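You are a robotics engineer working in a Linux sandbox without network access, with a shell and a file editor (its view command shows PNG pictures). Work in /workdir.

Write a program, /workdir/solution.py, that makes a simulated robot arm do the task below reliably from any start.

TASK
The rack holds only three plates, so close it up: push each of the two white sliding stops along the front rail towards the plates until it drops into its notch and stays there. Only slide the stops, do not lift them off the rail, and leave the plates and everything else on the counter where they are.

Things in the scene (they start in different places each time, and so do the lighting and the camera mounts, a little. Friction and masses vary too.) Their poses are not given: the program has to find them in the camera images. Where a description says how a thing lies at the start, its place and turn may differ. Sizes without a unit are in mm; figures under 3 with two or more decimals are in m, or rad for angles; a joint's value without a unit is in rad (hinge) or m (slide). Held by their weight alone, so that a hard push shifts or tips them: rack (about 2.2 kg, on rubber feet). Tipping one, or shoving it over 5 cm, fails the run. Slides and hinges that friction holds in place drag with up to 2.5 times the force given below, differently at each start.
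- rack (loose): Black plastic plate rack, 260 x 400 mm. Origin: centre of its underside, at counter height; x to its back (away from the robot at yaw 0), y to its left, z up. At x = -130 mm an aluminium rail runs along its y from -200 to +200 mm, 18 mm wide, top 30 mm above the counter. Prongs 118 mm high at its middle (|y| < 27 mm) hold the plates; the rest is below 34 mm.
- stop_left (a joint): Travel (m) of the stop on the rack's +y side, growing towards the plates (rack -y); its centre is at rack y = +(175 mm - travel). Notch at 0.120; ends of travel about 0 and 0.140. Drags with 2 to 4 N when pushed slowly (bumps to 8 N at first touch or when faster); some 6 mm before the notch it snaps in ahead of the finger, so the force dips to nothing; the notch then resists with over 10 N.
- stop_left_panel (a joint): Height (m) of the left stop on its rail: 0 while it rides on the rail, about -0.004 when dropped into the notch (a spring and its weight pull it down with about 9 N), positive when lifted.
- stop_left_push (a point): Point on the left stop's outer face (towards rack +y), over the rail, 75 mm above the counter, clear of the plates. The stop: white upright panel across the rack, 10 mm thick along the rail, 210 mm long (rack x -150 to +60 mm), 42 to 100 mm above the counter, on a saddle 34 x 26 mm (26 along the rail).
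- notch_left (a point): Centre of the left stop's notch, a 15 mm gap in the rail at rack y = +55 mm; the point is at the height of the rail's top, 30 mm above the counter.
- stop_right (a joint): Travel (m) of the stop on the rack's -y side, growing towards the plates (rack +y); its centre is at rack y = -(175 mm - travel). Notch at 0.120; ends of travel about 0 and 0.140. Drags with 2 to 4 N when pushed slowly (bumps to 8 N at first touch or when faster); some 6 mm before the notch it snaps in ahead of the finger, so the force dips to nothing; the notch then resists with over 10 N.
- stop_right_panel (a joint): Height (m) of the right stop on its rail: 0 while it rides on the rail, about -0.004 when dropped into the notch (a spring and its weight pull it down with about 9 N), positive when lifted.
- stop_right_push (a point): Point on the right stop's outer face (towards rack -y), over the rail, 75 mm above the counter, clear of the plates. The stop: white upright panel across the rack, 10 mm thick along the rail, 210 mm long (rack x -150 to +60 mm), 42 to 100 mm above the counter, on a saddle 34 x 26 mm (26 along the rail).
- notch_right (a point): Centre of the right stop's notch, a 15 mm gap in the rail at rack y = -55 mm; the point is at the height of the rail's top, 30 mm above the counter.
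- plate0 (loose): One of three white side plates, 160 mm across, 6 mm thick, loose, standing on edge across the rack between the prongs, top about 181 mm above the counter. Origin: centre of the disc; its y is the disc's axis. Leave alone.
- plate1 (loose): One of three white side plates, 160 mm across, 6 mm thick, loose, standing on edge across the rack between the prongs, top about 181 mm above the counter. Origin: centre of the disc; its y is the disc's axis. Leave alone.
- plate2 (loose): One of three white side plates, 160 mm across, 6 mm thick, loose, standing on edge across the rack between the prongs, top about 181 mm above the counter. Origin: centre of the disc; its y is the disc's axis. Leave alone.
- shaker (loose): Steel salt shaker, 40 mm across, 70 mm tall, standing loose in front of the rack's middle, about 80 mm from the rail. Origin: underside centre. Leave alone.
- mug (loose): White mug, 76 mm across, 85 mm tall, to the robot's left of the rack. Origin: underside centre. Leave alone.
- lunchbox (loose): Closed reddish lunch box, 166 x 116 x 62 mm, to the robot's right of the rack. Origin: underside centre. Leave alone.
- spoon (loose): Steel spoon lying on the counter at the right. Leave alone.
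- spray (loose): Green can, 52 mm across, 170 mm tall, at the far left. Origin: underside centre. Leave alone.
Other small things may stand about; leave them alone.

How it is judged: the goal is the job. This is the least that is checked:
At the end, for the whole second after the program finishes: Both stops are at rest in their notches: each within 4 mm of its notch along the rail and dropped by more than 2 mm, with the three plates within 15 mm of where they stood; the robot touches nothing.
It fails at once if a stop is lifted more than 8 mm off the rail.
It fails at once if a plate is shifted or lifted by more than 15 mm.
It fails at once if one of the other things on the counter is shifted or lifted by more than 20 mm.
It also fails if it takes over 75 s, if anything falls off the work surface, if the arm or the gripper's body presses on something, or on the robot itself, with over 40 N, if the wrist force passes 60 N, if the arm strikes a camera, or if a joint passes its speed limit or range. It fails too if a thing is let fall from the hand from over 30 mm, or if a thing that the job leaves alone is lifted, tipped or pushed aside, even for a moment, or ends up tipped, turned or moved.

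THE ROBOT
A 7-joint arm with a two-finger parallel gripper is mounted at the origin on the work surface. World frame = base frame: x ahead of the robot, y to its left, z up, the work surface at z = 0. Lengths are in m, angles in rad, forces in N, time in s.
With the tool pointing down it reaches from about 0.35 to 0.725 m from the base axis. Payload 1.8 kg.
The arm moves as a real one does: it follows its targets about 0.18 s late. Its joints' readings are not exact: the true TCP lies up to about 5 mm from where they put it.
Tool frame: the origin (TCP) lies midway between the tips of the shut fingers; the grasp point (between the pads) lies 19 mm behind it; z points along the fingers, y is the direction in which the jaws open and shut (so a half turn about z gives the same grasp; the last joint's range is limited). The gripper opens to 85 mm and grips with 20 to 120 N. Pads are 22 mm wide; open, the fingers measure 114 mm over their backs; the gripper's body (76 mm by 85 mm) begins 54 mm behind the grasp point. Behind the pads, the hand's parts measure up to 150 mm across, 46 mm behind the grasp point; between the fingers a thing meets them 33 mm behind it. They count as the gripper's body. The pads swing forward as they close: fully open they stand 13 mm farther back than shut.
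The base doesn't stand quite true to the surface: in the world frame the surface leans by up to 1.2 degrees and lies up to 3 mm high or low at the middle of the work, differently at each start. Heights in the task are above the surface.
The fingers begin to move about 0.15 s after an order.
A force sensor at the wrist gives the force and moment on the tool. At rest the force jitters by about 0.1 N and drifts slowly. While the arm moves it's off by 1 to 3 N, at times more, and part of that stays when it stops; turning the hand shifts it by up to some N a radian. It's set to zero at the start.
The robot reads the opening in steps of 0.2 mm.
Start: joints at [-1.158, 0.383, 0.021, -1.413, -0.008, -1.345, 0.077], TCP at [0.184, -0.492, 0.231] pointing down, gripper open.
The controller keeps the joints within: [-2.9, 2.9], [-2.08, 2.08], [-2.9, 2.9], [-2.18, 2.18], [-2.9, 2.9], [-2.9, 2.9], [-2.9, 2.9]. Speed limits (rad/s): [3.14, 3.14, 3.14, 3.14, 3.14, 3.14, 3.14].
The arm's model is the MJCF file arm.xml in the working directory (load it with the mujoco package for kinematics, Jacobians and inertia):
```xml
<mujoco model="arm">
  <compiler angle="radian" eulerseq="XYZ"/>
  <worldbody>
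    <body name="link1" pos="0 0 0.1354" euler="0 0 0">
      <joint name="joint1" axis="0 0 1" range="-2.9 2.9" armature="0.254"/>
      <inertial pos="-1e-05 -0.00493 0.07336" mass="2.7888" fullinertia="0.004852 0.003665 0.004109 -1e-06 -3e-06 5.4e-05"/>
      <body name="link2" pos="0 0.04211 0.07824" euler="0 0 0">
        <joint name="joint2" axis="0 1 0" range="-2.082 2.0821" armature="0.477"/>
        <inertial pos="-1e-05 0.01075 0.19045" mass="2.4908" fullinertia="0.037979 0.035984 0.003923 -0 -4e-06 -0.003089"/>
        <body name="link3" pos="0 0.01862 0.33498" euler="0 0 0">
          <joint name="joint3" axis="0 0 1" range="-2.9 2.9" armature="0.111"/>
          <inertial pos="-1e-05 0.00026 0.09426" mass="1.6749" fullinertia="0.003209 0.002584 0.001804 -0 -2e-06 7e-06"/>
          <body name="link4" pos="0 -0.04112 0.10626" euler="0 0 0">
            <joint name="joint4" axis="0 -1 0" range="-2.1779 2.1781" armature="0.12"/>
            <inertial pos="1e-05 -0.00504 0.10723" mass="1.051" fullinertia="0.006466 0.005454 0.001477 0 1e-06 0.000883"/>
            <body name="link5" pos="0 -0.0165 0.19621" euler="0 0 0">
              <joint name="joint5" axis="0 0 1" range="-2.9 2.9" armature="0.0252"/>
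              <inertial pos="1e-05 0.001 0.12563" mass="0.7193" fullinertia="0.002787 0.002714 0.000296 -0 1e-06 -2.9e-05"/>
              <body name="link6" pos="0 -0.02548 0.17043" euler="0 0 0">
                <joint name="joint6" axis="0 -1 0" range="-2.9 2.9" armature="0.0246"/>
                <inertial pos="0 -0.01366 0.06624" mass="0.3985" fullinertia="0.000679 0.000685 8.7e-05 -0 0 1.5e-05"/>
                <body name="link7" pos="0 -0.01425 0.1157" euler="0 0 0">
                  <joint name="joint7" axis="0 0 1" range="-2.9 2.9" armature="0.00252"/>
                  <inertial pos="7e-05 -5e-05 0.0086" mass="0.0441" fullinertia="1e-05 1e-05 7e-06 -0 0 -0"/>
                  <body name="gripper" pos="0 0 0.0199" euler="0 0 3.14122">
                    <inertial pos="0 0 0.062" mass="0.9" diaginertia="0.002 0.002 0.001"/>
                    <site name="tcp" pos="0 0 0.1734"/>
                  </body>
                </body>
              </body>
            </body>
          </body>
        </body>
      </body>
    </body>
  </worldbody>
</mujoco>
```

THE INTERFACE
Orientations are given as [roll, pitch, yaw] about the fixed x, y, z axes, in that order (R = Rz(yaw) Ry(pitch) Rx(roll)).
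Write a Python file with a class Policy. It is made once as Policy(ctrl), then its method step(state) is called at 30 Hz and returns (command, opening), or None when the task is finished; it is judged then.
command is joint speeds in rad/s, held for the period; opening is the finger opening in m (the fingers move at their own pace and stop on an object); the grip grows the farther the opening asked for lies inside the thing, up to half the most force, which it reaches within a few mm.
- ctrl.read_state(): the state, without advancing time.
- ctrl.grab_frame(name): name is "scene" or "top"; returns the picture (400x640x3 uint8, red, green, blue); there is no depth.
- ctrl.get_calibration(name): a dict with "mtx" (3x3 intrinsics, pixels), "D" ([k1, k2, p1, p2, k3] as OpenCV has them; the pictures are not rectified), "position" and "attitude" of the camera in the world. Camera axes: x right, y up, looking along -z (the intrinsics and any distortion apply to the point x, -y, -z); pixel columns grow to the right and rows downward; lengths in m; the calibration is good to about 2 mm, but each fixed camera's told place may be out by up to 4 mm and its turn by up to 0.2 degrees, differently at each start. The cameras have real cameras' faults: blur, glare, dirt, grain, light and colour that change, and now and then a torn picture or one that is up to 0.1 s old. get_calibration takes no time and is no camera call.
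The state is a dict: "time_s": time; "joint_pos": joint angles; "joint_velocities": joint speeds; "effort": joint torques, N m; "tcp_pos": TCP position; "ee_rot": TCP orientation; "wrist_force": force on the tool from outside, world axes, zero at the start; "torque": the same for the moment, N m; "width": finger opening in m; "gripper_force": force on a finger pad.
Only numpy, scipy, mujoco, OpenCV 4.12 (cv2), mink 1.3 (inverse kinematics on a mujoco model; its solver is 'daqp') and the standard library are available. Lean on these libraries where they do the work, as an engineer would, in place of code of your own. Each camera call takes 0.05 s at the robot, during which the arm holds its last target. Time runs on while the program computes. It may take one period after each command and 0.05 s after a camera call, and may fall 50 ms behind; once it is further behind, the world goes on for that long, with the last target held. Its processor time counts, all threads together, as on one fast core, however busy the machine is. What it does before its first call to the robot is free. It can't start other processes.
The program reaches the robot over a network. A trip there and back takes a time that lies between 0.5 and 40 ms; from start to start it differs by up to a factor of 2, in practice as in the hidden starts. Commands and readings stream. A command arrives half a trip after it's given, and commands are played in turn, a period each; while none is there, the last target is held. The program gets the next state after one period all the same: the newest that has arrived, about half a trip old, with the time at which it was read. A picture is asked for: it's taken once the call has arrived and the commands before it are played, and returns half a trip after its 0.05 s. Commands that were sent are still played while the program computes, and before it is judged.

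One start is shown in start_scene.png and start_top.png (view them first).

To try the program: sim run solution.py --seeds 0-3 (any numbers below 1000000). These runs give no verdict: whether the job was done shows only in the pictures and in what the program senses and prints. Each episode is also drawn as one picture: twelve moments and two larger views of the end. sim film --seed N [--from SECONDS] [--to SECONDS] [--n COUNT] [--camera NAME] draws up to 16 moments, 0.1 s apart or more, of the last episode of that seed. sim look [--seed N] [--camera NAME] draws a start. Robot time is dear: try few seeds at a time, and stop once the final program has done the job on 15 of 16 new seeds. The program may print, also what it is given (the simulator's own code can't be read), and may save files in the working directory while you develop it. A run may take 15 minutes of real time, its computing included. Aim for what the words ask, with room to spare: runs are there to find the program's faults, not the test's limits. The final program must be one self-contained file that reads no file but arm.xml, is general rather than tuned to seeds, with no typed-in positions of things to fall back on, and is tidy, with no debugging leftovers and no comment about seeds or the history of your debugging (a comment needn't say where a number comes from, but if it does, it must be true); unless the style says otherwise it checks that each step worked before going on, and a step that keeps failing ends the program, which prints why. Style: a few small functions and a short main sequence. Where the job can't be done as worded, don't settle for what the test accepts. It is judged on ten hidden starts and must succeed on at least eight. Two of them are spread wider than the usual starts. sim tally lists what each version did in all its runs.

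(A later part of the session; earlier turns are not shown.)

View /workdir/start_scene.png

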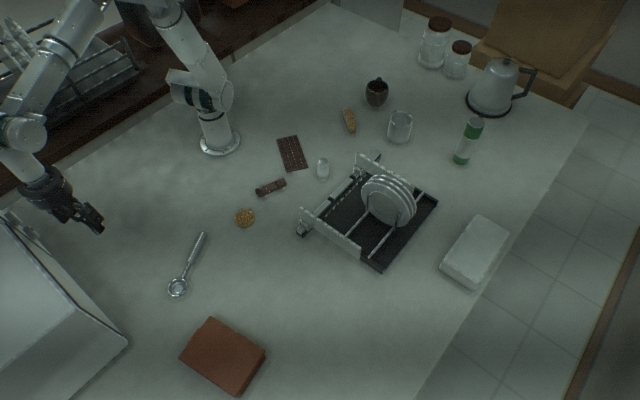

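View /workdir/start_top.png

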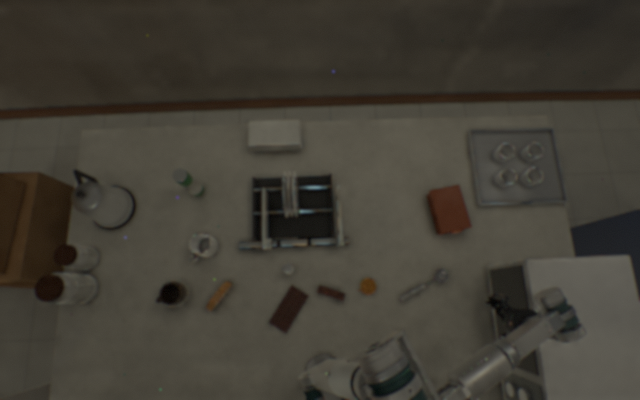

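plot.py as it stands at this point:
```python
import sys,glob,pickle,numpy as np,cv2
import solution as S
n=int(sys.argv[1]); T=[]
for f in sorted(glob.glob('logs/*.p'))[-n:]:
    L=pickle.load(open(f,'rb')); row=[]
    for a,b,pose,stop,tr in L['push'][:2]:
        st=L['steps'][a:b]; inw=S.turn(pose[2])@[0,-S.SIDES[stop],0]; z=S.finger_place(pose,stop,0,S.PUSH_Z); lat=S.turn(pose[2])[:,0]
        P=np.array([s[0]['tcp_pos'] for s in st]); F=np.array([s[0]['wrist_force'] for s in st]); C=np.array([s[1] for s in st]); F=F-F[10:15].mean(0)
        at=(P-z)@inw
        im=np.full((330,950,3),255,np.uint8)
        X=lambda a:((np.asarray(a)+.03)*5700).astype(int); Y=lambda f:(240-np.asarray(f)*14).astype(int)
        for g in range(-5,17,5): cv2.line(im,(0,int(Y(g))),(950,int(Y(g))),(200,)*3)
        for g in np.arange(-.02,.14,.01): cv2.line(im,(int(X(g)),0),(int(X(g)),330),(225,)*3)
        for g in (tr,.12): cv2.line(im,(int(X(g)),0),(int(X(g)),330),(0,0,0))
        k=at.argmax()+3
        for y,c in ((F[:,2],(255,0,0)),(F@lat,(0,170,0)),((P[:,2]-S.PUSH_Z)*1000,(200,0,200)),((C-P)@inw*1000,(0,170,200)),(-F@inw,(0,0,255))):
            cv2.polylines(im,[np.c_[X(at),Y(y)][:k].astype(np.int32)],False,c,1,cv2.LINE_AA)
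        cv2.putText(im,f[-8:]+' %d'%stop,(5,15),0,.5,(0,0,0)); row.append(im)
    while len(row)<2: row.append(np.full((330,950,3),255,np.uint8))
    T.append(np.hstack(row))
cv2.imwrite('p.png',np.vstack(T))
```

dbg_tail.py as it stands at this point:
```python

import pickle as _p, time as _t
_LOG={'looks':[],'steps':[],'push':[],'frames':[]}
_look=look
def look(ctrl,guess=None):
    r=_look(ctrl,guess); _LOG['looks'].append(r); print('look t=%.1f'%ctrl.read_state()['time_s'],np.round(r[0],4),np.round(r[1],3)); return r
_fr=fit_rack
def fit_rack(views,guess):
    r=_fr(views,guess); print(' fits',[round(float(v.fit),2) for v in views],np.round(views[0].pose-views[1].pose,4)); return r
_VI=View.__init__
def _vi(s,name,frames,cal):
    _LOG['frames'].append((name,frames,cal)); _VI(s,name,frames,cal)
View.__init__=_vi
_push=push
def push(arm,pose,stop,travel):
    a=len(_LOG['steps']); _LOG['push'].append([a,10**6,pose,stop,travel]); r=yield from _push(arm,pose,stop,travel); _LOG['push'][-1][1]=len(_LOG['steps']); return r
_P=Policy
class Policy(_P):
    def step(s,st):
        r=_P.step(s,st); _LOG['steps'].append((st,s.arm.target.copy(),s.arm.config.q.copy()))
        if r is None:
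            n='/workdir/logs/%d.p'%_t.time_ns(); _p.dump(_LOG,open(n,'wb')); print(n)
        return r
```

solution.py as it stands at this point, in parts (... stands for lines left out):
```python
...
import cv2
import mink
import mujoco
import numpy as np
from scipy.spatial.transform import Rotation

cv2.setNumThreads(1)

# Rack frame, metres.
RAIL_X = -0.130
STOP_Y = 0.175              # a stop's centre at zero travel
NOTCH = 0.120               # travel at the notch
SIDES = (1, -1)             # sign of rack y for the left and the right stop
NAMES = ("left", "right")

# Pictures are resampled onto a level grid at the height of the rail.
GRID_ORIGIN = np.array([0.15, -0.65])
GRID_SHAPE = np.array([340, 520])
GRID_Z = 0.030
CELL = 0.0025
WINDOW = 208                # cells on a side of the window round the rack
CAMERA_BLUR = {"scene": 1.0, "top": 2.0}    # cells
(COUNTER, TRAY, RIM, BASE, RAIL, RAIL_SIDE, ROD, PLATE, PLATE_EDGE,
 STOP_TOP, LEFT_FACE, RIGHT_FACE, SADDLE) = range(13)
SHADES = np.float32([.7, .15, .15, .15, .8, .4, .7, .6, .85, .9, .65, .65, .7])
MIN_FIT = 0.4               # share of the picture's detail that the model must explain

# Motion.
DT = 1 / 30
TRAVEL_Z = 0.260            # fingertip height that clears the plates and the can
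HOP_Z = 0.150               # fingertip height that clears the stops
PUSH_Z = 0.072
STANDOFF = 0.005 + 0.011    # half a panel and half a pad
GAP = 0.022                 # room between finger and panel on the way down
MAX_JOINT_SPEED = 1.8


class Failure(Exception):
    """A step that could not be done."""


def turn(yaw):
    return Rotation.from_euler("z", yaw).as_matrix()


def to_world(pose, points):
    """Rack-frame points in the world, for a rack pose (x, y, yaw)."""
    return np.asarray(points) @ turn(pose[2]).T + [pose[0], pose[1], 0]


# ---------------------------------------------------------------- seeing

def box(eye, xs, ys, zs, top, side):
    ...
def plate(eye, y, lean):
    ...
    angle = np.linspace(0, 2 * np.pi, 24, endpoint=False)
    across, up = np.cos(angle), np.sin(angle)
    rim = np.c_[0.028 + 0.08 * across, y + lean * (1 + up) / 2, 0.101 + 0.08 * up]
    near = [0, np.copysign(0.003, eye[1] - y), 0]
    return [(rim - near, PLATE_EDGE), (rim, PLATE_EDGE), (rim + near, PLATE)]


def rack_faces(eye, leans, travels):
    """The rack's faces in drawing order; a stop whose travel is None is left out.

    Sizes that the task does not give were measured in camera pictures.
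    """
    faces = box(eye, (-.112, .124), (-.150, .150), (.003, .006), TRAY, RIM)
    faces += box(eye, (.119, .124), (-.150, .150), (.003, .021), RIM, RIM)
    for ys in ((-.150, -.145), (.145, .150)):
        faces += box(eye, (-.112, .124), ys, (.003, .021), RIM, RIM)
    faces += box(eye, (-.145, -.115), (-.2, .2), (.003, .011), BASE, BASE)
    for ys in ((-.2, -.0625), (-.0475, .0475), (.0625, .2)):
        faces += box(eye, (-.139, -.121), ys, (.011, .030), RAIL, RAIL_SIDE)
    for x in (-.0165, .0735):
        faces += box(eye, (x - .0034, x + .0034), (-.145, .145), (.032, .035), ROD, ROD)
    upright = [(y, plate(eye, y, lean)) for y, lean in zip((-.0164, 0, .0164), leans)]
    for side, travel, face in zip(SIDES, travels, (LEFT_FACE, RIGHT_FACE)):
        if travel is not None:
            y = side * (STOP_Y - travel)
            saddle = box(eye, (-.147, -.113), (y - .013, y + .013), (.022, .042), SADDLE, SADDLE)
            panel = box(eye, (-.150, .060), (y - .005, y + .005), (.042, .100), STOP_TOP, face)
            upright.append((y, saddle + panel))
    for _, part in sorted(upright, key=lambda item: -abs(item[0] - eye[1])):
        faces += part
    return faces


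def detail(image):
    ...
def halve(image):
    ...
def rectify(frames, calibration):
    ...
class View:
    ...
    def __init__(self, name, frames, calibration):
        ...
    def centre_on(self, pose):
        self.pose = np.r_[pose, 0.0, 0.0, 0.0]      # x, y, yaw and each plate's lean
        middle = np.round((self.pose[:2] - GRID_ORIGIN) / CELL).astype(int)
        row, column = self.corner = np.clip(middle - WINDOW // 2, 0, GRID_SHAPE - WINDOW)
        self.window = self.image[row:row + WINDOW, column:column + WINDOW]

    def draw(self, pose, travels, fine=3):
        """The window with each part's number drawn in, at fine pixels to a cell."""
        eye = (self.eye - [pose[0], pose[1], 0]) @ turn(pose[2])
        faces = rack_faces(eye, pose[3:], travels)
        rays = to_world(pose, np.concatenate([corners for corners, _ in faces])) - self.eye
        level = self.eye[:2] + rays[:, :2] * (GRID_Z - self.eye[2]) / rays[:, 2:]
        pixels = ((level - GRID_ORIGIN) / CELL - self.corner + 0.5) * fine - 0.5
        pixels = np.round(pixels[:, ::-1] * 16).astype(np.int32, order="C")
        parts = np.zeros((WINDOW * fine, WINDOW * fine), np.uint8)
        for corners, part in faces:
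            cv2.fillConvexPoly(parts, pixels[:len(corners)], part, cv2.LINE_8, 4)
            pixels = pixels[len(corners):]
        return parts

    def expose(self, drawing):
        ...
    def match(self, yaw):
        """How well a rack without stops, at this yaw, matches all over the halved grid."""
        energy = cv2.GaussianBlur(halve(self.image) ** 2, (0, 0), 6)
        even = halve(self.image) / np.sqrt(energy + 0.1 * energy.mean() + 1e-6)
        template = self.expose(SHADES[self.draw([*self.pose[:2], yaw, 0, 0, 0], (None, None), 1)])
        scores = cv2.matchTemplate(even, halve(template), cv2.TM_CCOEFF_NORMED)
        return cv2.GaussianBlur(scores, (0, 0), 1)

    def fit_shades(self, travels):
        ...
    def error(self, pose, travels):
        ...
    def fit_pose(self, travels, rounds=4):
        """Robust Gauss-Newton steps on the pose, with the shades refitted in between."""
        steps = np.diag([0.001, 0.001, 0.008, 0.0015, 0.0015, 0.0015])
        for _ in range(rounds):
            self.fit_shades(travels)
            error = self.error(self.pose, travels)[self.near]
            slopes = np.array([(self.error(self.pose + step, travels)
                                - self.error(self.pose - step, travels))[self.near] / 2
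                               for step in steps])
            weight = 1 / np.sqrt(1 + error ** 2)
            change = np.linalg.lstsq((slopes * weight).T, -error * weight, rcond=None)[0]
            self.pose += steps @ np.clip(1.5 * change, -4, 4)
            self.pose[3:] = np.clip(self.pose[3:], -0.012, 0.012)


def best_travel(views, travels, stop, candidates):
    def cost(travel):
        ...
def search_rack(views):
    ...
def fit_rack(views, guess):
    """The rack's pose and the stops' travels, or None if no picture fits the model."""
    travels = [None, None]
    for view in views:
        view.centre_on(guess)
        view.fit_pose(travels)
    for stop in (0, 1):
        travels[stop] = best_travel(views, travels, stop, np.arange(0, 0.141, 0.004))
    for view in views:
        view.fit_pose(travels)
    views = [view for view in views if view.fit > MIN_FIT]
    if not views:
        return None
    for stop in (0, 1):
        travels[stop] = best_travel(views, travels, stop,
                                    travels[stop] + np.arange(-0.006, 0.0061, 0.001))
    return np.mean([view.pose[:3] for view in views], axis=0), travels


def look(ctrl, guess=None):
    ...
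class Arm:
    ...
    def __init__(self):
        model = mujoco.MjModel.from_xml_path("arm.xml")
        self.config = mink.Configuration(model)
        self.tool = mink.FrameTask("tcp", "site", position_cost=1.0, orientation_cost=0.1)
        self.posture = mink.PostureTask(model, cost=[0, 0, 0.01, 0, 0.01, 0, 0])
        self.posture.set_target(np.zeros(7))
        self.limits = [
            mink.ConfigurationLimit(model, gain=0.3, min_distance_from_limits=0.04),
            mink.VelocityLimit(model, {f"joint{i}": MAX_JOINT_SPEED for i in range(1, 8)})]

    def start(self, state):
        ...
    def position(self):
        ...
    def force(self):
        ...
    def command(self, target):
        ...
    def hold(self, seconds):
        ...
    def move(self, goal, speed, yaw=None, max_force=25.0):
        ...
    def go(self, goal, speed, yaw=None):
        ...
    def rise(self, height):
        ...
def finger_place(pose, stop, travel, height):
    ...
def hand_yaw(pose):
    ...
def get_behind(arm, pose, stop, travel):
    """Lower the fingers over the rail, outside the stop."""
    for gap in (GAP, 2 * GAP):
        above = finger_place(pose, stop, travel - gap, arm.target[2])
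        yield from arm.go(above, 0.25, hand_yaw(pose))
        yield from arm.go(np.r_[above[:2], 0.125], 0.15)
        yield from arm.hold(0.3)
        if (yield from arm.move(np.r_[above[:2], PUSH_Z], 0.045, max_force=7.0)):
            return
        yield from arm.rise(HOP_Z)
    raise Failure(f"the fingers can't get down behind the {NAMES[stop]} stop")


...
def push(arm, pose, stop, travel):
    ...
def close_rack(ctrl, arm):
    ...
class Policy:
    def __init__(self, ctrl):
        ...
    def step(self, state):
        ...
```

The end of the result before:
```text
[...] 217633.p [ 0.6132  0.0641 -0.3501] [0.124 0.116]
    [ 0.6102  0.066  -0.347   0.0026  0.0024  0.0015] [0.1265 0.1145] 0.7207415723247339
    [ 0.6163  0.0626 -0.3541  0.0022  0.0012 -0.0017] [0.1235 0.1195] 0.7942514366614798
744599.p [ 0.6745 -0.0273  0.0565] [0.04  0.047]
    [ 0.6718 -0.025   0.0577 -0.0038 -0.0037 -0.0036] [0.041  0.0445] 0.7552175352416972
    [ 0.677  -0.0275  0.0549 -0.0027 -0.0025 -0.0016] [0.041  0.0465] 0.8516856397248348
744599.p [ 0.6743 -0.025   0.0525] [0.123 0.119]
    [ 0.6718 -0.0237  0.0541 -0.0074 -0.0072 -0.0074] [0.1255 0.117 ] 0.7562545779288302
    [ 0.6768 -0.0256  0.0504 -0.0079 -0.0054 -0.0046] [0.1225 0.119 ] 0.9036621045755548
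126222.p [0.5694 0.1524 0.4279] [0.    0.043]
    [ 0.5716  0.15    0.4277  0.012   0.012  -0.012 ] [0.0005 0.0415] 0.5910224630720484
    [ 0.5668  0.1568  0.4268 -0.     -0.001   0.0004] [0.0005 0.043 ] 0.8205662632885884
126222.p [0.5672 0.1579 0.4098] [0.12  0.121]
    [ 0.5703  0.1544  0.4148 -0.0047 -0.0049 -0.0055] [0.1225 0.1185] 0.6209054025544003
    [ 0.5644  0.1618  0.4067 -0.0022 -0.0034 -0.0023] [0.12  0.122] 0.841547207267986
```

```bash
cd /workdir; python - <<'E'
s=open('solution.py').read()
def rep(a,b):
    global s
    assert s.count(a)==1,a
    s=s.replace(a,b)
rep("def rack_faces(eye, leans, travels):","def rack_faces(eye, lean, travels):")
rep("for y, lean in zip((-.0164, 0, .0164), leans)]","for y in (-.0164, 0, .0164)]")
rep("np.r_[pose, 0.0, 0.0, 0.0]      # x, y, yaw and each plate's lean","np.r_[pose, 0.0]    # x, y, yaw and the plates' lean")
rep("pose[3:], travels)","pose[3], travels)")
rep("yaw, 0, 0, 0]","yaw, 0]")
rep("0.008, 0.0015, 0.0015, 0.0015]","0.008, 0.0015]")
rep("self.pose[3:] = np.clip(self.pose[3:], -0.012, 0.012)","self.pose[3] = np.clip(self.pose[3], -0.009, 0.009)")
rep("        view.fit_pose(travels)\n    views =","        view.fit_pose(travels, rounds=6)\n    views =")
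rep("RAIL_X = -0.130\n","")
rep("PUSH_Z = 0.072\n","PUSH_X = -0.105             # just inside the rail, where a push turns the rack less\nPUSH_Z = 0.072\n")
s=s.replace("RAIL_X","PUSH_X")
rep("MAX_JOINT_SPEED = 1.8\n","""MAX_JOINT_SPEED = 1.8

# Pushing.
FAST, SLOW = 0.022, 0.009   # m/s
TOUCH_FORCE = 1.8
SEAT_RISE = 3.5             # rise in force, after the dip, that shows the notch's far side
SEAT_FORCE = 6.0
MAX_PUSH_FORCE = 18.0
GIVE = 0.0012               # m/s per N: the finger yields to friction along the panel
MAX_GIVE = 0.007
LAST_RETRY_S = 55.0         # a later push could not be finished in the time allowed
""")
rep('"""Lower the fingers over the rail, outside the stop."""','"""Lower the fingers outside the stop, farther out if they land on something."""')
a=s.index("#PUSH"); b=s.index("class Policy")
s=s[:a]+'''def slide(arm, pose, stop, travel):
    """Push the stop along the rail; returns True once the notch is felt."""
    inward = turn(pose[2]) @ [0, -SIDES[stop], 0]
    zero = finger_place(pose, stop, 0, PUSH_Z)
    rest = yield from arm.hold(0.5)
    line, give, force = arm.target, np.zeros(3), np.zeros(3)
    notch, touched, lowest = NOTCH, None, np.inf
    for _ in range(round(15 / DT)):
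        force += 0.5 * (arm.force - rest - force)
        drag = -force @ inward
        at = (arm.position - zero) @ inward
        if touched is None and drag > TOUCH_FORCE and at > travel - 0.014:
            touched = at
            notch += np.clip(at - travel, -0.008, 0.008)
        sliding = touched is not None and at > touched + 0.003
        if sliding and at > notch - 0.020:
            lowest = min(lowest, drag)
        if drag > max(lowest + SEAT_RISE, SEAT_FORCE):
            return True
        if not sliding and at > notch - 0.008 and drag > 10.0:
            return True     # it stood in the notch already
        if at > notch + 0.008 or np.linalg.norm(force) > MAX_PUSH_FORCE:
            return False
        if touched is not None:
            give = np.clip(give + GIVE * DT * (force + drag * inward), -MAX_GIVE, MAX_GIVE)
        line = line + inward * DT * (FAST if sliding and at < notch - 0.026 else SLOW)
        yield arm.command(line + give)
    return False


def push(arm, pose, stop, travel):
    """Get behind the stop, slide it and draw clear; returns True if the notch was felt."""
    yield from get_behind(arm, pose, stop, travel)
    felt = yield from slide(arm, pose, stop, travel)
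    outward = turn(pose[2]) @ [0, SIDES[stop], 0]
    ahead = max((arm.position - arm.target) @ outward, 0)
    yield from arm.go(arm.target + outward * (ahead + 0.018), 0.05)
    yield from arm.hold(0.2)
    yield from arm.rise(HOP_Z)
    return felt


def open_stops(travels, felt):
    """The stops that need another push.

    The pictures give the distance between the stops better than the place of either,
    so that distance is held to the closer limit.
    """
    short = NOTCH - np.array(travels)
    for stop in (0, 1):
        if short[stop] < -0.010:
            raise Failure(f"the {NAMES[stop]} stop stands beyond its notch")
    if abs(short.sum()) < 0.004 and abs(short).max() < 0.008:
        return []
    doubtful = [stop for stop in (0, 1) if short[stop] > 0.008 or not felt[stop]]
    return doubtful or [int(short.argmax())]


def close_rack(ctrl, arm):
    """The main sequence: look, push the stops that are open, look again."""
    park, park_yaw = np.r_[arm.target[:2], TRAVEL_Z], arm.yaw
    pose, travels = look(ctrl)
    to_push, felt = [0, 1], [False, False]
    yield from arm.rise(TRAVEL_Z)
    for _ in range(3):
        for stop in to_push:
            if arm.state["time_s"] < LAST_RETRY_S:
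                felt[stop] = yield from push(arm, pose, stop, travels[stop])
        yield from arm.rise(TRAVEL_Z)
        yield from arm.go(park, 0.3, park_yaw)
        yield from arm.hold(0.3)
        pose, travels = look(ctrl, pose)
        to_push = open_stops(travels, felt)
        if not to_push:
            print("Both stops are in their notches.")
            return
        if arm.state["time_s"] >= LAST_RETRY_S:
            break
    raise Failure("not in the notch: the " + " and the ".join(NAMES[s] + " stop" for s in to_push))


'''+s[b:]
open('solution.py','w').write(s)
t=open('dbg_tail.py').read().replace('_push=push\ndef push','_push=slide\ndef slide').replace("; return r\n_P=","; print(' felt',r); return r\n_P=")
open('dbg_tail.py','w').write(t)
E
cat solution.py dbg_tail.py > dbg.py; sim run dbg.py --seeds 0-3; python plot.py 4
```

View /workdir/p.png

```text
seed 0: ran (36.84 s, 1.65 s of it while the program computed)
  peaks (forces smoothed over 0.04 s; joint_speed as a share of its limit): {'wrist_N': 9.31, 'joint_speed': 0.34}
  printed:
     fits [0.69, 0.78] [-0.0071  0.0006  0.0093  0.0013]
    look t=1.6 [ 0.6126  0.0627 -0.3486] [0.037 0.068]
     felt True
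     felt True
     fits [0.71, 0.79] [-0.0069  0.0014  0.0084  0.0087]
    look t=35.5 [ 0.613   0.0635 -0.3498] [0.124 0.116]
    Both stops are in their notches.
    /workdir/logs/1799222147269531637.p
seed 1: ran (39.1 s, 1.46 s of it while the program computed)
  peaks (forces smoothed over 0.04 s; joint_speed as a share of its limit): {'wrist_N': 9.65, 'joint_speed': 0.41}
  printed:
     fits [0.6, 0.82] [ 0.0052 -0.0067  0.0017 -0.0023]
    look t=1.3 [0.5695 0.1526 0.4289] [0.    0.044]
     felt True
     felt True
     fits [0.48, 0.83] [ 0.0058 -0.0077  0.01    0.007 ]
    look t=37.8 [0.5703 0.1501 0.4298] [0.116 0.123]
    Both stops are in their notches.
    /workdir/logs/1799222148235374392.p
seed 2: ran (37.36 s, 1.65 s of it while the program computed)
  peaks (forces smoothed over 0.04 s; joint_speed as a share of its limit): {'wrist_N': 8.9, 'joint_speed': 0.38}
  printed:
     fits [0.74, 0.84] [-0.0052  0.0026  0.0026 -0.0011]
    look t=1.5 [ 0.6745 -0.0274  0.0565] [0.04  0.047]
     felt True
     felt True
     fits [0.72, 0.89] [-0.0047  0.002   0.0038 -0.0006]
    look t=36.0 [ 0.6743 -0.0272  0.0566] [0.12 0.12]
    Both stops are in their notches.
    /workdir/logs/1799222142787787717.p
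seed 3: ran (36.93 s, 1.71 s of it while the program computed)
  peaks (forces smoothed over 0.04 s; joint_speed as a share of its limit): {'wrist_N': 8.12, 'joint_speed': 0.32}
  printed:
     fits [0.6, 0.84] [-0.0013  0.0023 -0.0016 -0.0024]
    look t=1.8 [ 0.6819 -0.0486  0.2393] [0.021 0.063]
     felt True
     felt True
     fits [0.74, 0.88] [-0.0005  0.001  -0.0006  0.0025]
    look t=35.6 [ 0.681  -0.046   0.2401] [0.121 0.12 ]
    Both stops are in their notches.
    /workdir/logs/1799222145300198375.p
seed 0 drawn, picture: /workdir/pics/film_19_0.png
seed 1 drawn, picture: /workdir/pics/film_19_1.png
seed 2 drawn, picture: /workdir/pics/film_19_2.png
seed 3 drawn, picture: /workdir/pics/film_19_3.png
4 run
```

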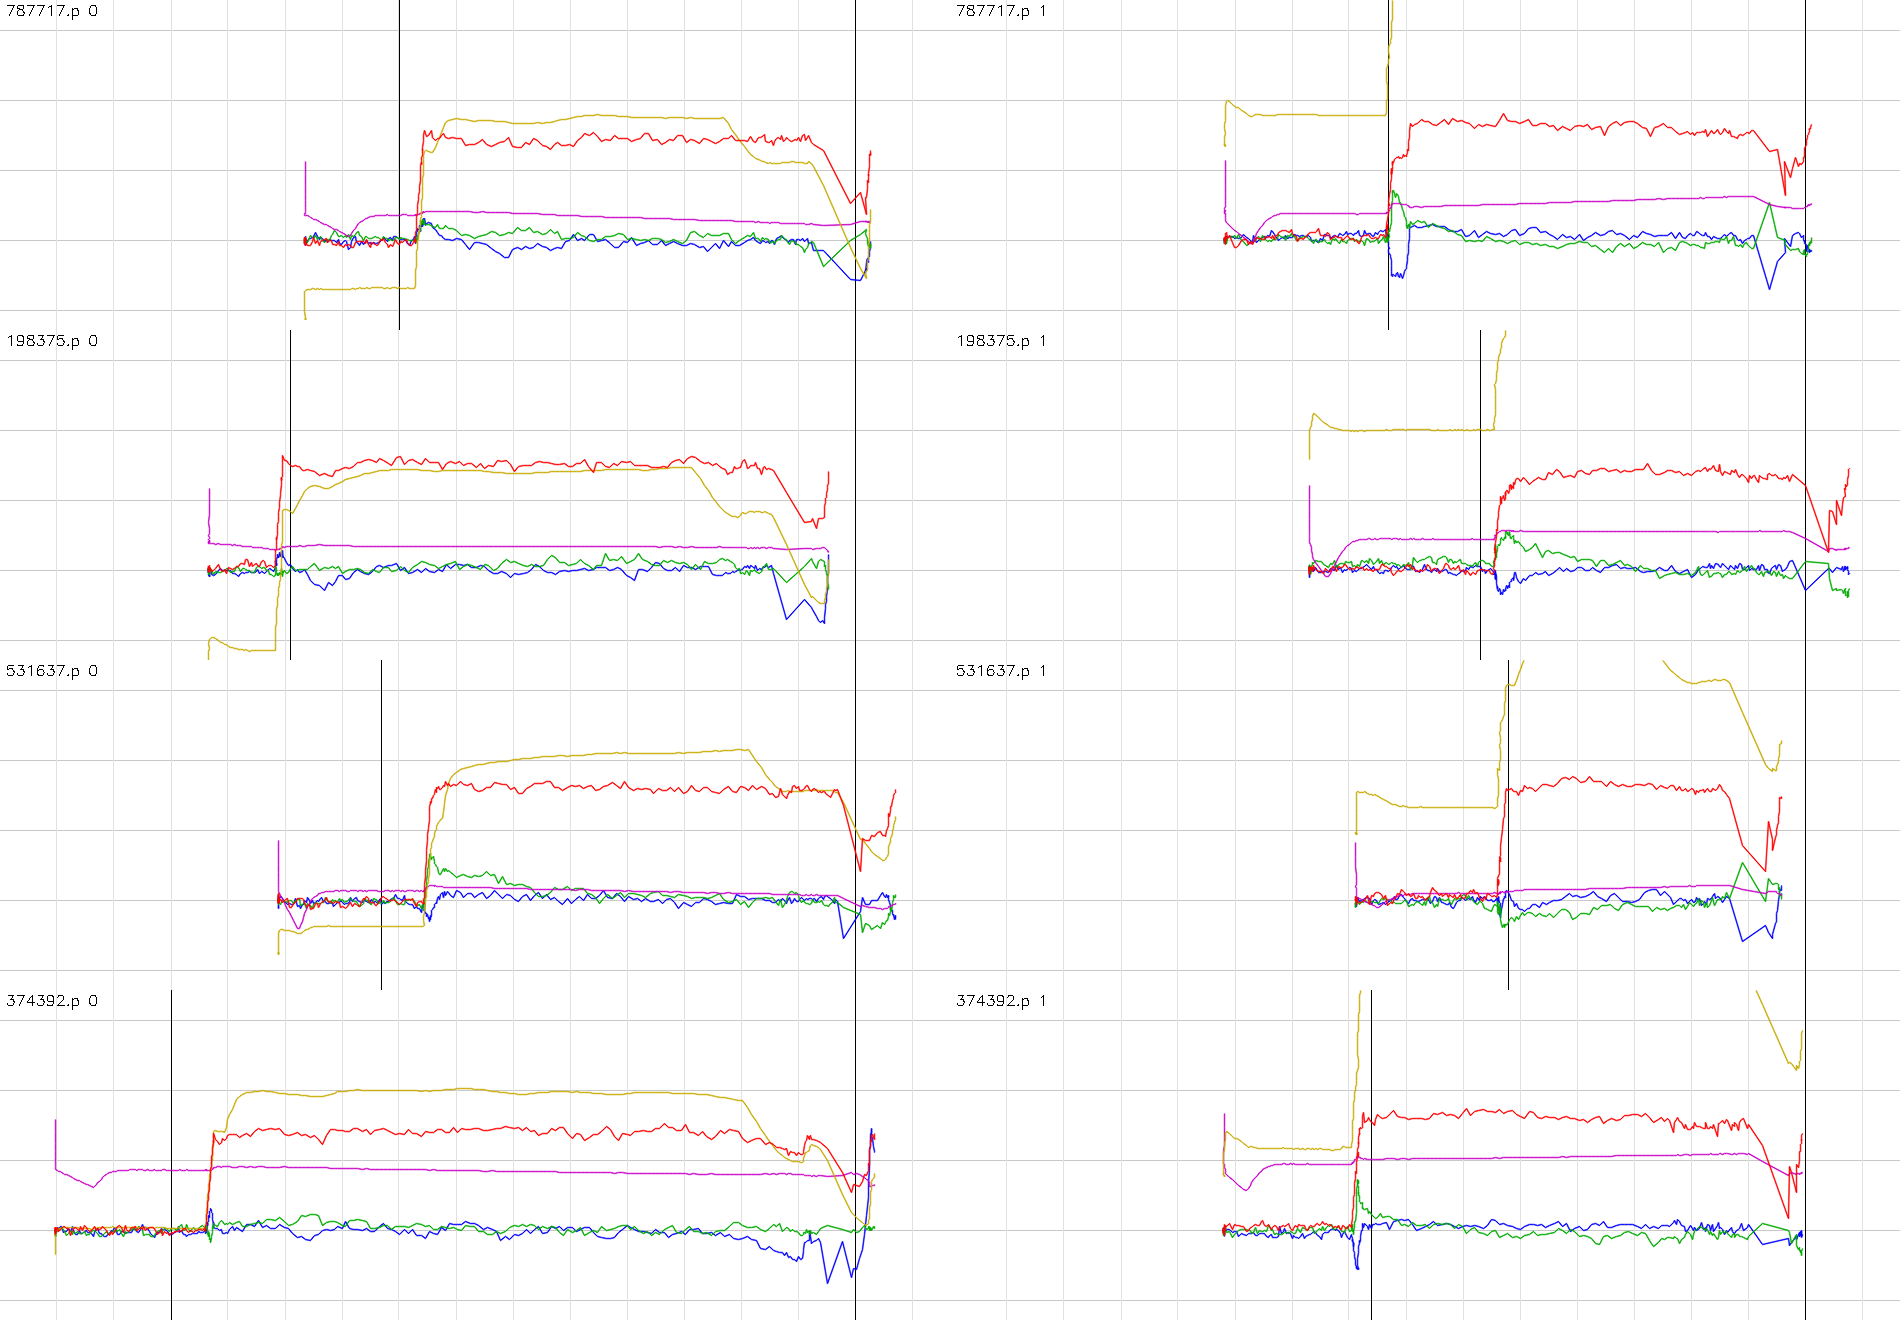

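```bash
cd /workdir; python - <<'E'
s=open('solution.py').read()
def rep(a,b):
    global s
    assert s.count(a)==1,a
    s=s.replace(a,b)
rep("SEAT_FORCE = 6.0","SEAT_FORCE = 7.0")
open('solution.py','w').write(s)
E
cat > probe_tail.py <<'E'

def probe(arm,pose,stop,travel):
    p=to_world(pose,[-.125,SIDES[stop]*(STOP_Y-travel),arm.target[2]])
    yield from arm.go(p,.3,hand_yaw(pose)); yield from arm.go(np.r_[p[:2],.113],.15)
    rest=yield from arm.hold(.5)
    while arm.force[2]-rest[2]<2.5 and arm.target[2]>.07:
        yield arm.command(arm.target-[0,0,.01*DT])
    z=arm.position[2]; yield from arm.rise(.13); return z
def close_rack(ctrl,arm):
    pose,tr=look(ctrl); yield from arm.rise(TRAVEL_Z); a=[];b=[]
    for s in (0,1):
        a.append((yield from probe(arm,pose,s,tr[s])))
        yield from push(arm,pose,s,tr[s])
        b.append((yield from probe(arm,pose,s,NOTCH)))
    print('tops before',np.round(a,4),'after',np.round(b,4),'drop mm',(np.array(a)-b)*1000)
E
cat solution.py probe_tail.py dbg_tail.py > dbg.py; sim run dbg.py --seeds 6-7
```

```text
seed 6: ran (45.68 s, 0.61 s of it while the program computed)
  peaks (forces smoothed over 0.04 s; joint_speed as a share of its limit): {'wrist_N': 8.8, 'joint_speed': 0.32}
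  printed:
     fits [0.69, 0.91] [ 0.0031  0.0015  0.0005 -0.0073]
    look t=1.2 [0.5718 0.0491 0.0011] [0.08 0.02]
     felt True
     felt True
    tops before [0.1004 0.0996] after [0.0968 0.0966] drop mm [3.58217429 3.05324685]
    /workdir/logs/1799222257126385634.p
seed 7: ran (51.28 s, 0.9 s of it while the program computed)
  peaks (forces smoothed over 0.04 s; joint_speed as a share of its limit): {'wrist_N': 8.71, 'joint_speed': 0.43}
  printed:
     fits [0.62, 0.8] [-0.0001  0.0034 -0.0005 -0.0001]
    look t=1.5 [0.6503 0.0699 0.1326] [ 0.028 -0.002]
     felt True
     felt True
    tops before [0.1016 0.0966] after [0.0967 0.0951] drop mm [4.81264921 1.51506282]
    /workdir/logs/1799222272951178480.p
seed 6 drawn, picture: /workdir/pics/film_21_6.png
seed 7 drawn, picture: /workdir/pics/film_21_7.png
2 run
```

```bash
cd /workdir; sed -i 's/^LAST_RETRY_S = 55.0         # a later push could not be finished in the time allowed/LAST_RETRY_S = 52.0         # a later push might not finish in the time allowed/' solution.py; cat solution.py dbg_tail.py > dbg.py; sim run dbg.py --seeds 100-107 | grep -v drawn; python plot.py 8; python -c "
import cv2;a=cv2.imread('p.png');cv2.imwrite('p.png',cv2.resize(a,None,fx=.75,fy=.75,interpolation=cv2.INTER_AREA))"; ls pics
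```

View /workdir/p.png

```text
seed 100: ran (39.86 s, 1.82 s of it while the program computed)
  peaks (forces smoothed over 0.04 s; joint_speed as a share of its limit): {'wrist_N': 8.48, 'joint_speed': 0.28}
  printed:
     fits [0.6, 0.82] [ 0.006   0.0056 -0.0074 -0.0107]
    look t=1.8 [ 0.6726 -0.0773 -0.3601] [0.007 0.044]
     felt True
     felt True
     fits [0.72, 0.87] [ 0.0056  0.004  -0.0032 -0.0083]
    look t=38.5 [ 0.673  -0.0761 -0.362 ] [0.123 0.119]
    Both stops are in their notches.
    /workdir/logs/1799222380266395359.p
seed 101: ran (35.8 s, 1.89 s of it while the program computed)
  peaks (forces smoothed over 0.04 s; joint_speed as a share of its limit): {'wrist_N': 8.9, 'joint_speed': 0.31}
  printed:
     fits [0.75, 0.84] [0.0014 0.0001 0.0044 0.0108]
    look t=1.8 [ 0.5589 -0.1386 -0.368 ] [0.044 0.071]
     felt True
     felt True
     fits [0.77, 0.82] [ 0.0016  0.0001  0.0065 -0.0009]
    look t=34.5 [ 0.5588 -0.1387 -0.3718] [0.123 0.119]
    Both stops are in their notches.
    /workdir/logs/1799222366053473921.p
seed 102: ran (38.53 s, 1.59 s of it while the program computed)
  peaks (forces smoothed over 0.04 s; joint_speed as a share of its limit): {'wrist_N': 9.88, 'joint_speed': 0.33}
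  printed:
     fits [0.68, 0.87] [-0.0056 -0.004   0.0081  0.0082]
    look t=1.6 [ 0.627   0.1172 -0.0757] [0.068 0.017]
     felt True
     felt True
     fits [0.67, 0.88] [-0.0054 -0.0051  0.0099  0.0104]
    look t=37.2 [ 0.627   0.1161 -0.0767] [0.124 0.116]
    Both stops are in their notches.
    /workdir/logs/1799222375012929505.p
seed 103: ran (38.08 s, 1.55 s of it while the program computed)
  peaks (forces smoothed over 0.04 s; joint_speed as a share of its limit): {'wrist_N': 8.83, 'joint_speed': 0.44}
  printed:
     fits [0.73, 0.77] [ 0.0013 -0.0136 -0.0062  0.0095]
    look t=1.6 [ 0.6482 -0.0896 -0.1193] [0.012 0.052]
     felt True
     felt True
     fits [0.74, 0.8] [ 0.0014 -0.0144 -0.0049  0.0106]
    look t=36.8 [ 0.6479 -0.0904 -0.1198] [0.121 0.12 ]
    Both stops are in their notches.
    /workdir/logs/1799222370455944412.p
seed 104: ran (36.26 s, 1.74 s of it while the program computed)
  peaks (forces smoothed over 0.04 s; joint_speed as a share of its limit): {'wrist_N': 7.87, 'joint_speed': 0.3}
  printed:
     fits [0.77, 0.88] [ 0.0092 -0.0024  0.0013 -0.003 ]
    look t=1.8 [ 0.6351 -0.0163 -0.3815] [0.043 0.071]
     felt True
     felt True
     fits [0.82, 0.9] [ 0.0081 -0.005   0.0021 -0.0004]
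    look t=35.0 [ 0.6357 -0.0148 -0.3828] [0.123 0.119]
    Both stops are in their notches.
    /workdir/logs/1799222452872309359.p
seed 105: ran (37.13 s, 1.31 s of it while the program computed)
  peaks (forces smoothed over 0.04 s; joint_speed as a share of its limit): {'wrist_N': 9.21, 'joint_speed': 0.31}
  printed:
     fits [0.71, 0.87] [-0.0095 -0.0058  0.0023  0.001 ]
    look t=1.3 [ 0.5942 -0.0291 -0.3254] [0.028 0.052]
     felt True
     felt True
     fits [0.69, 0.88] [-0.0094 -0.006   0.0055  0.0102]
    look t=35.8 [ 0.594  -0.0292 -0.326 ] [0.12 0.12]
    Both stops are in their notches.
    /workdir/logs/1799222454192943556.p
seed 106: ran (36.98 s, 2.16 s of it while the program computed)
  peaks (forces smoothed over 0.04 s; joint_speed as a share of its limit): {'wrist_N': 9.3, 'joint_speed': 0.39}
  printed:
     fits [0.75, 0.9] [-0.0024  0.0039  0.0096 -0.009 ]
    look t=2.1 [ 0.6271 -0.0678  0.0889] [0.068 0.02 ]
     felt True
     felt True
     fits [0.8, 0.87] [-0.002   0.0019  0.011   0.002 ]
    look t=35.6 [ 0.6271 -0.0675  0.0887] [0.12 0.12]
    Both stops are in their notches.
    /workdir/logs/1799222459885928812.p
seed 107: ran (35.18 s, 1.53 s of it while the program computed)
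  peaks (forces smoothed over 0.04 s; joint_speed as a share of its limit): {'wrist_N': 8.47, 'joint_speed': 0.42}
  printed:
     fits [0.73, 0.83] [ 0.0038  0.0014  0.0044 -0.0033]
    look t=1.6 [ 0.6361 -0.0264 -0.0085] [0.083 0.032]
     felt True
     felt True
     fits [0.68, 0.82] [ 0.0044  0.0006  0.0034 -0.0002]
    look t=33.9 [ 0.6359 -0.0276 -0.0069] [0.123 0.119]
    Both stops are in their notches.
    /workdir/logs/1799222460794945596.p
8 run
film_15_0.png
film_15_1.png
film_15_2.png
film_19_0.png
film_19_1.png
film_19_2.png
film_19_3.png
film_21_6.png
film_21_7.png
film_29_100.png
film_29_101.png
film_29_102.png
film_29_103.png
film_29_104.png
film_29_105.png
film_29_106.png
film_29_107.png
look_1.png
```

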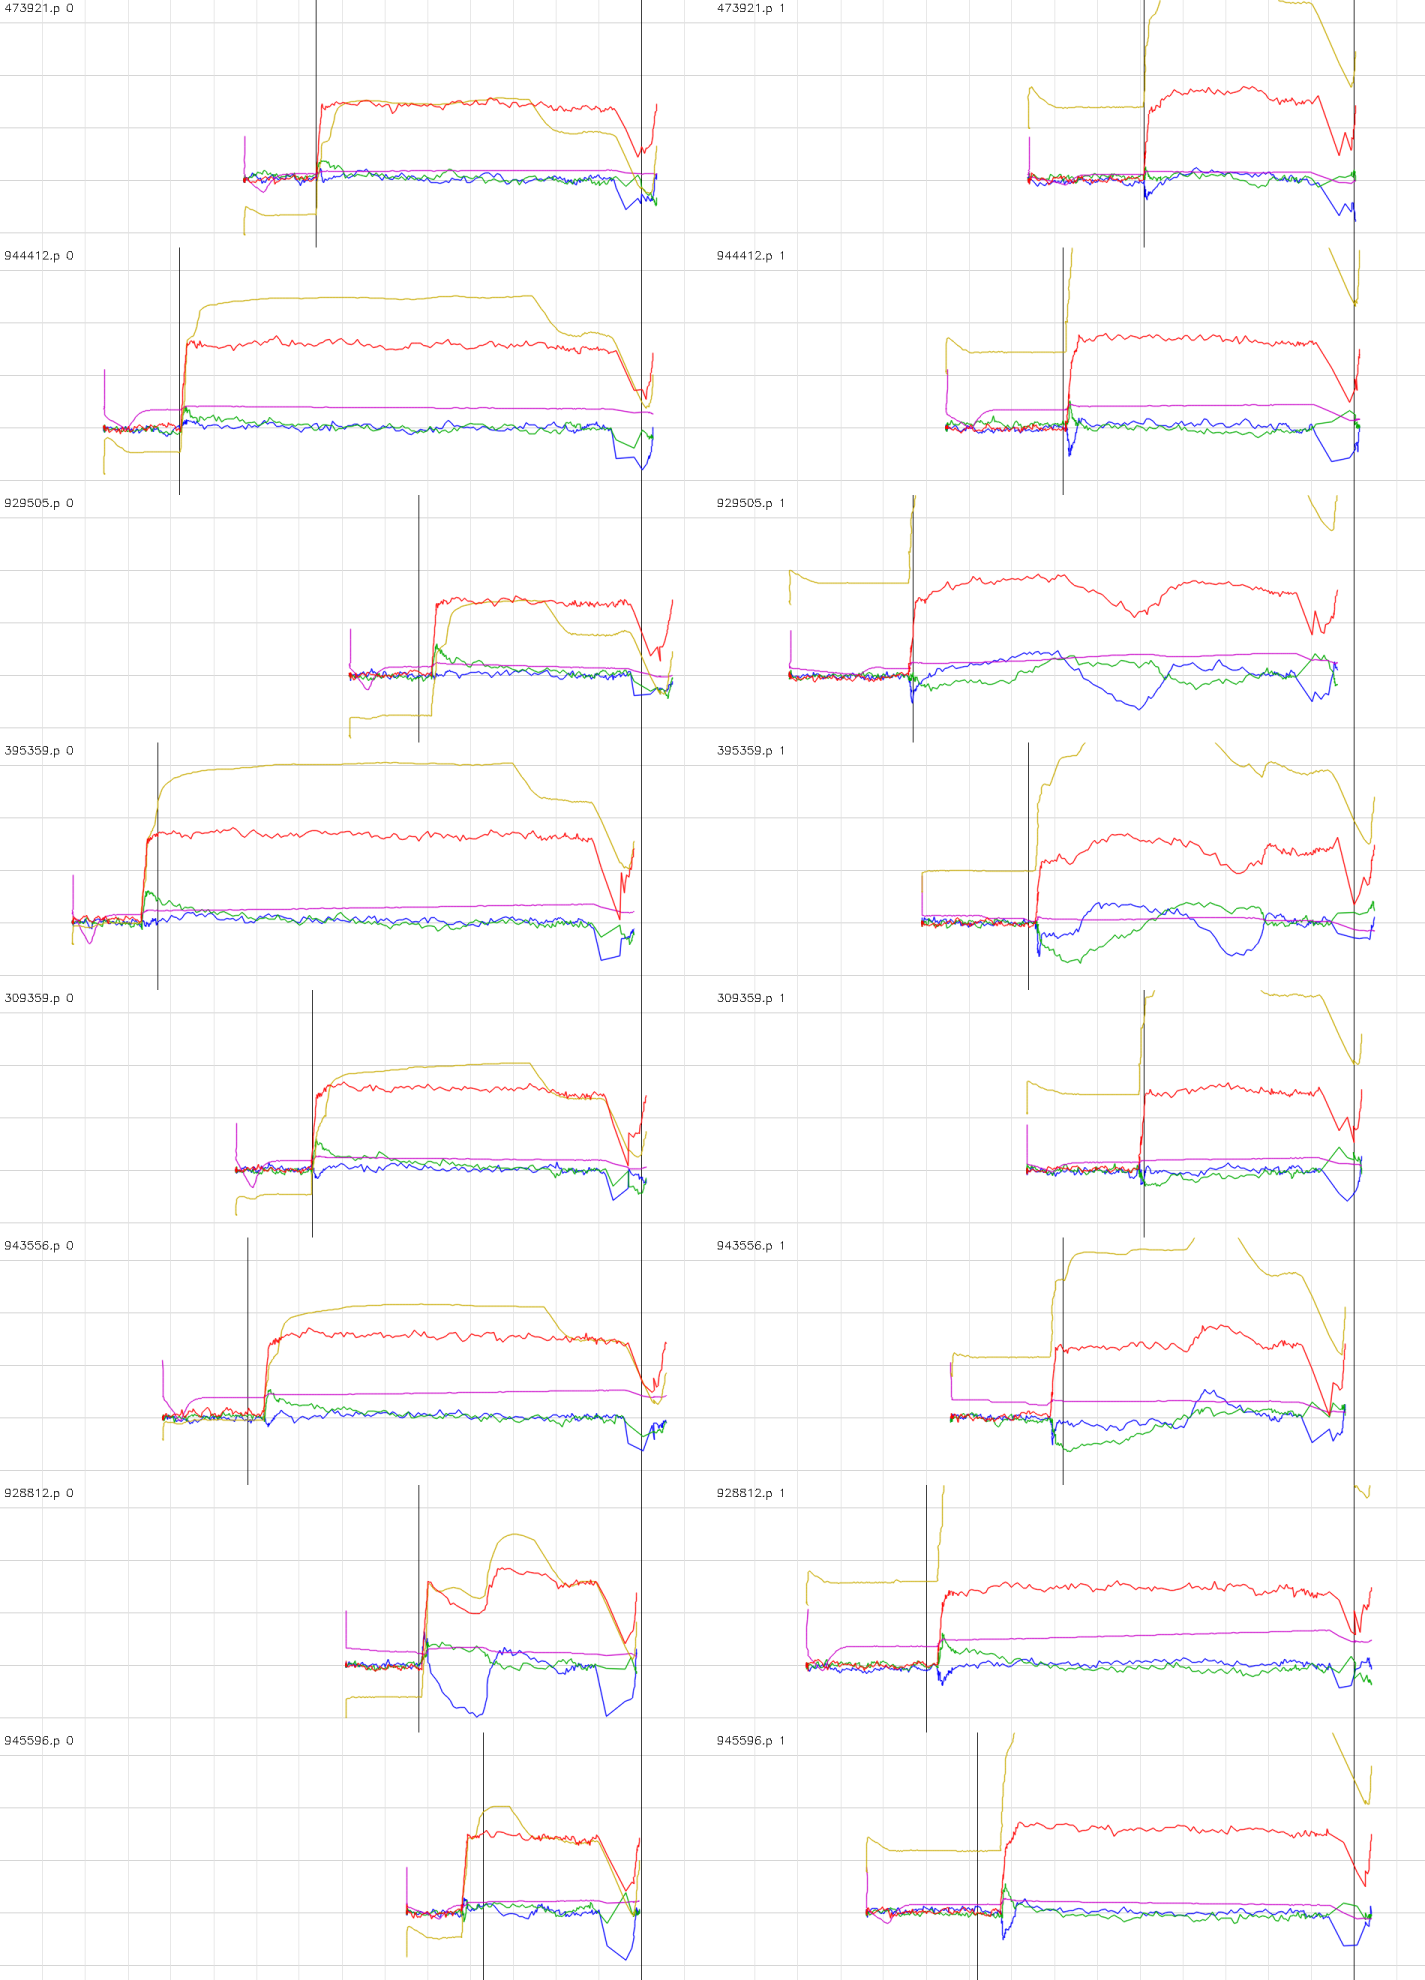

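```bash
cd /workdir; cat > fault_tail.py <<'E'

_s0=slide; _n=[0]
def slide(arm,pose,stop,travel):
    _n[0]+=1
    g=_s0(arm,pose,stop,travel)
    if _n[0]>1: return (yield from g)
    inward=turn(pose[2])@[0,-SIDES[stop],0]
    for c in g:
        yield c
        if (arm.position-finger_place(pose,stop,0,PUSH_Z))@inward>NOTCH-.016: return True
_o=open_stops
def open_stops(t,f):
    r=_o(t,f); print('open',r)
    return [0,1] if _n[0]==2 and r else r
E
cat solution.py fault_tail.py dbg_tail.py > dbg.py; sim run dbg.py --seeds 101 | grep -v drawn
cat > ik.py <<'E'
import numpy as np, solution as S, itertools
q0=np.array([-1.158,0.383,0.021,-1.413,-0.008,-1.345,0.077])
for x,y,yaw in itertools.product((.52,.72),(-.2,.2),(-.8,0,.8)):
    a=S.Arm(); a.start(dict(joint_pos=q0,tcp_pos=[.184,-.492,.231],ee_rot=[np.pi,0,-1.21],wrist_force=np.zeros(3)))
    pose=np.array([x,y,yaw]); 
    def seq():
        yield from a.rise(S.TRAVEL_Z)
        for s in (0,1):
            yield from S.get_behind(a,pose,s,0); yield from a.go(S.finger_place(pose,s,.12,S.PUSH_Z),.03); yield from a.rise(S.HOP_Z)
        yield from a.rise(S.TRAVEL_Z); yield from a.go(np.array([.184,-.492,.26]),.3,-1.21)
    e=t=v=q7=0;r=9
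    for c in seq():
        T=a.config.get_transform_frame_to_world('tcp','site'); e=max(e,np.linalg.norm(T.translation()-a.target)); t=max(t,np.arccos(-T.rotation().as_matrix()[2,2].clip(-1,1))); v=max(v,abs(c).max()); q7=max(q7,abs(a.config.q[6])); r=min(r,np.hypot(*a.target[:2]))
    print(pose,'err %.1fmm tilt %.1f v %.2f q7 %.2f rmin %.2f'%(e*1e3,np.degrees(t),v,q7,r))
E
python ik.py
```

```text
seed 101: ran (60.11 s, 2.96 s of it while the program computed)
  peaks (forces smoothed over 0.04 s; joint_speed as a share of its limit): {'wrist_N': 11.14, 'joint_speed': 0.29}
  printed:
     fits [0.75, 0.83] [0.0014 0.0001 0.0042 0.0107]
    look t=1.8 [ 0.5589 -0.1386 -0.3679] [0.044 0.071]
     felt True
     felt True
     fits [0.8, 0.84] [ 0.0016  0.0004  0.0054 -0.001 ]
    look t=32.8 [ 0.5587 -0.139  -0.371 ] [0.104 0.12 ]
    open [0]
     felt True
     felt True
     fits [0.78, 0.82] [ 0.0016  0.0001  0.0062 -0.0009]
    look t=58.8 [ 0.5589 -0.1386 -0.3719] [0.123 0.119]
    open []
    Both stops are in their notches.
    /workdir/logs/1799222610746113258.p
1 run
[ 0.52 -0.2  -0.8 ] err 0.2mm tilt 0.0 v 0.85 q7 1.43 rmin 0.40
[ 0.52 -0.2   0.  ] err 0.4mm tilt 0.0 v 1.50 q7 1.69 rmin 0.37
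[ 0.52 -0.2   0.8 ] err 1.0mm tilt 1.5 v 1.61 q7 0.48 rmin 0.32
[ 0.52  0.2  -0.8 ] err 1.0mm tilt 2.1 v 1.80 q7 0.42 rmin 0.32
[0.52 0.2  0.  ] err 0.2mm tilt 0.0 v 1.28 q7 1.51 rmin 0.30
[0.52 0.2  0.8 ] err 0.3mm tilt 0.1 v 1.47 q7 1.61 rmin 0.25
[ 0.72 -0.2  -0.8 ] err 7.3mm tilt 11.7 v 1.80 q7 1.21 rmin 0.50
[ 0.72 -0.2   0.  ] err 0.4mm tilt 0.1 v 1.17 q7 1.65 rmin 0.46
[ 0.72 -0.2   0.8 ] err 13.0mm tilt 21.7 v 1.80 q7 0.59 rmin 0.46
[ 0.72  0.2  -0.8 ] err 16.2mm tilt 27.9 v 1.80 q7 0.48 rmin 0.40
[0.72 0.2  0.  ] err 1.4mm tilt 2.3 v 1.80 q7 1.53 rmin 0.38
[0.72 0.2  0.8 ] err 3.2mm tilt 4.8 v 1.80 q7 1.34 rmin 0.36
```

```bash
cd /workdir; cat > ik2.py <<'E'
import numpy as np, solution as S, mink, glob, pickle
q0=np.array([-1.158,0.383,0.021,-1.413,-0.008,-1.345,0.077])
for pose in ([.70,.12,-.3],[.70,-.12,.3],[.66,.12,-.6],[.66,-.12,.6],[.72,.15,-.3],[.68,.15,-.6]):
    a=S.Arm(); a.start(dict(joint_pos=q0,tcp_pos=[.184,-.492,.231],ee_rot=[np.pi,0,-1.21],wrist_force=np.zeros(3)))
    def seq():
        yield from a.rise(S.TRAVEL_Z)
        for s in (0,1):
            yield from S.get_behind(a,pose,s,0); yield from a.go(S.finger_place(pose,s,.12,S.PUSH_Z),.03); yield from a.rise(S.HOP_Z)
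    V=[];Q=[]
    for c in seq(): V.append(c);Q.append(a.config.q.copy())
    r=max(np.hypot(*S.to_world(pose,[-.13,s*.18,0])[:2]) for s in (1,-1))
    print(pose,'push point r %.3f'%r,'max dv %.2f'%abs(np.diff(V,axis=0)).max(),'q4 max %.2f'%np.max(np.array(Q)[:,3]))
R=[]
for f in glob.glob('logs/*.p'):
    p,t=pickle.load(open(f,'rb'))['looks'][0]; R.append(max(np.hypot(*S.to_world(p,[-.13,s*(.18-u),0])[:2]) for s,u in zip((1,-1),t)))
print(np.unique(np.round(R,2)))
E
python ik2.py
```

```text
[0.7, 0.12, -0.3] push point r 0.710 max dv 3.60 q4 max 0.03
[0.7, -0.12, 0.3] push point r 0.710 max dv 0.26 q4 max -0.43
[0.66, 0.12, -0.6] push point r 0.738 max dv 3.60 q4 max 0.03
[0.66, -0.12, 0.6] push point r 0.738 max dv 1.26 q4 max -0.00
[0.72, 0.15, -0.3] push point r 0.742 max dv 3.60 q4 max 0.03
[0.68, 0.15, -0.6] push point r 0.770 max dv 3.60 q4 max 0.03
[0.47 0.49 0.51 0.53 0.54 0.55 0.56 0.58 0.59 0.61 0.63]
```

```bash
cd /workdir; python - <<'E'
s=open('solution.py').read()
def rep(a,b):
    global s
    assert s.count(a)==1,a
    s=s.replace(a,b)
rep("TRAVEL_Z = 0.260 ","TRAVEL_Z = 0.240 ")
rep('''        self.config = mink.Configuration(model)
''','''        model.joint("joint4").range[1] = -0.35      # the elbow never straightens
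        self.config = mink.Configuration(model)
''')
rep('''    pose, travels = look(ctrl)
    to_push''','''    pose, travels = look(ctrl)
    report(pose, travels)
    to_push''')
rep('''        pose, travels = look(ctrl, pose)
''','''        pose, travels = look(ctrl, pose)
        report(pose, travels)
''')
rep('''def close_rack(''','''def report(pose, travels):
    print("Rack at x {:.3f}, y {:.3f}, yaw {:.3f}; travels {:.3f}, {:.3f}.".format(*pose, *travels))


def close_rack(''')
rep('''            print("Both stops are in their notches.")''','''            print(f"Both stops are in their notches (notches felt: {sum(felt)} of 2).")''')
open('solution.py','w').write(s)
E
python ik2.py; python ik.py
```

```text
[0.7, 0.12, -0.3] push point r 0.710 max dv 0.43 q4 max -0.39
[0.7, -0.12, 0.3] push point r 0.710 max dv 0.26 q4 max -0.43
[0.66, 0.12, -0.6] push point r 0.738 max dv 0.39 q4 max -0.39
[0.66, -0.12, 0.6] push point r 0.738 max dv 0.53 q4 max -0.39
[0.72, 0.15, -0.3] push point r 0.742 max dv 0.43 q4 max -0.39
[0.68, 0.15, -0.6] push point r 0.770 max dv 0.40 q4 max -0.39
[0.47 0.49 0.51 0.53 0.54 0.55 0.56 0.58 0.59 0.61 0.63]
[ 0.52 -0.2  -0.8 ] err 0.2mm tilt 0.0 v 0.85 q7 1.43 rmin 0.40
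[ 0.52 -0.2   0.  ] err 0.4mm tilt 0.0 v 1.50 q7 1.69 rmin 0.37
[ 0.52 -0.2   0.8 ] err 1.0mm tilt 1.5 v 1.61 q7 0.48 rmin 0.32
[ 0.52  0.2  -0.8 ] err 1.3mm tilt 2.1 v 1.49 q7 0.42 rmin 0.32
[0.52 0.2  0.  ] err 0.2mm tilt 0.0 v 1.28 q7 1.51 rmin 0.30
[0.52 0.2  0.8 ] err 0.3mm tilt 0.1 v 1.47 q7 1.61 rmin 0.25
[ 0.72 -0.2  -0.8 ] err 6.4mm tilt 11.1 v 1.63 q7 1.21 rmin 0.50
[ 0.72 -0.2   0.  ] err 0.4mm tilt 0.1 v 1.17 q7 1.65 rmin 0.46
[ 0.72 -0.2   0.8 ] err 12.3mm tilt 21.8 v 1.80 q7 0.59 rmin 0.46
[ 0.72  0.2  -0.8 ] err 14.8mm tilt 26.5 v 1.80 q7 0.45 rmin 0.40
[0.72 0.2  0.  ] err 1.8mm tilt 2.9 v 1.13 q7 1.53 rmin 0.38
[0.72 0.2  0.8 ] err 3.7mm tilt 6.3 v 1.80 q7 1.34 rmin 0.36
```

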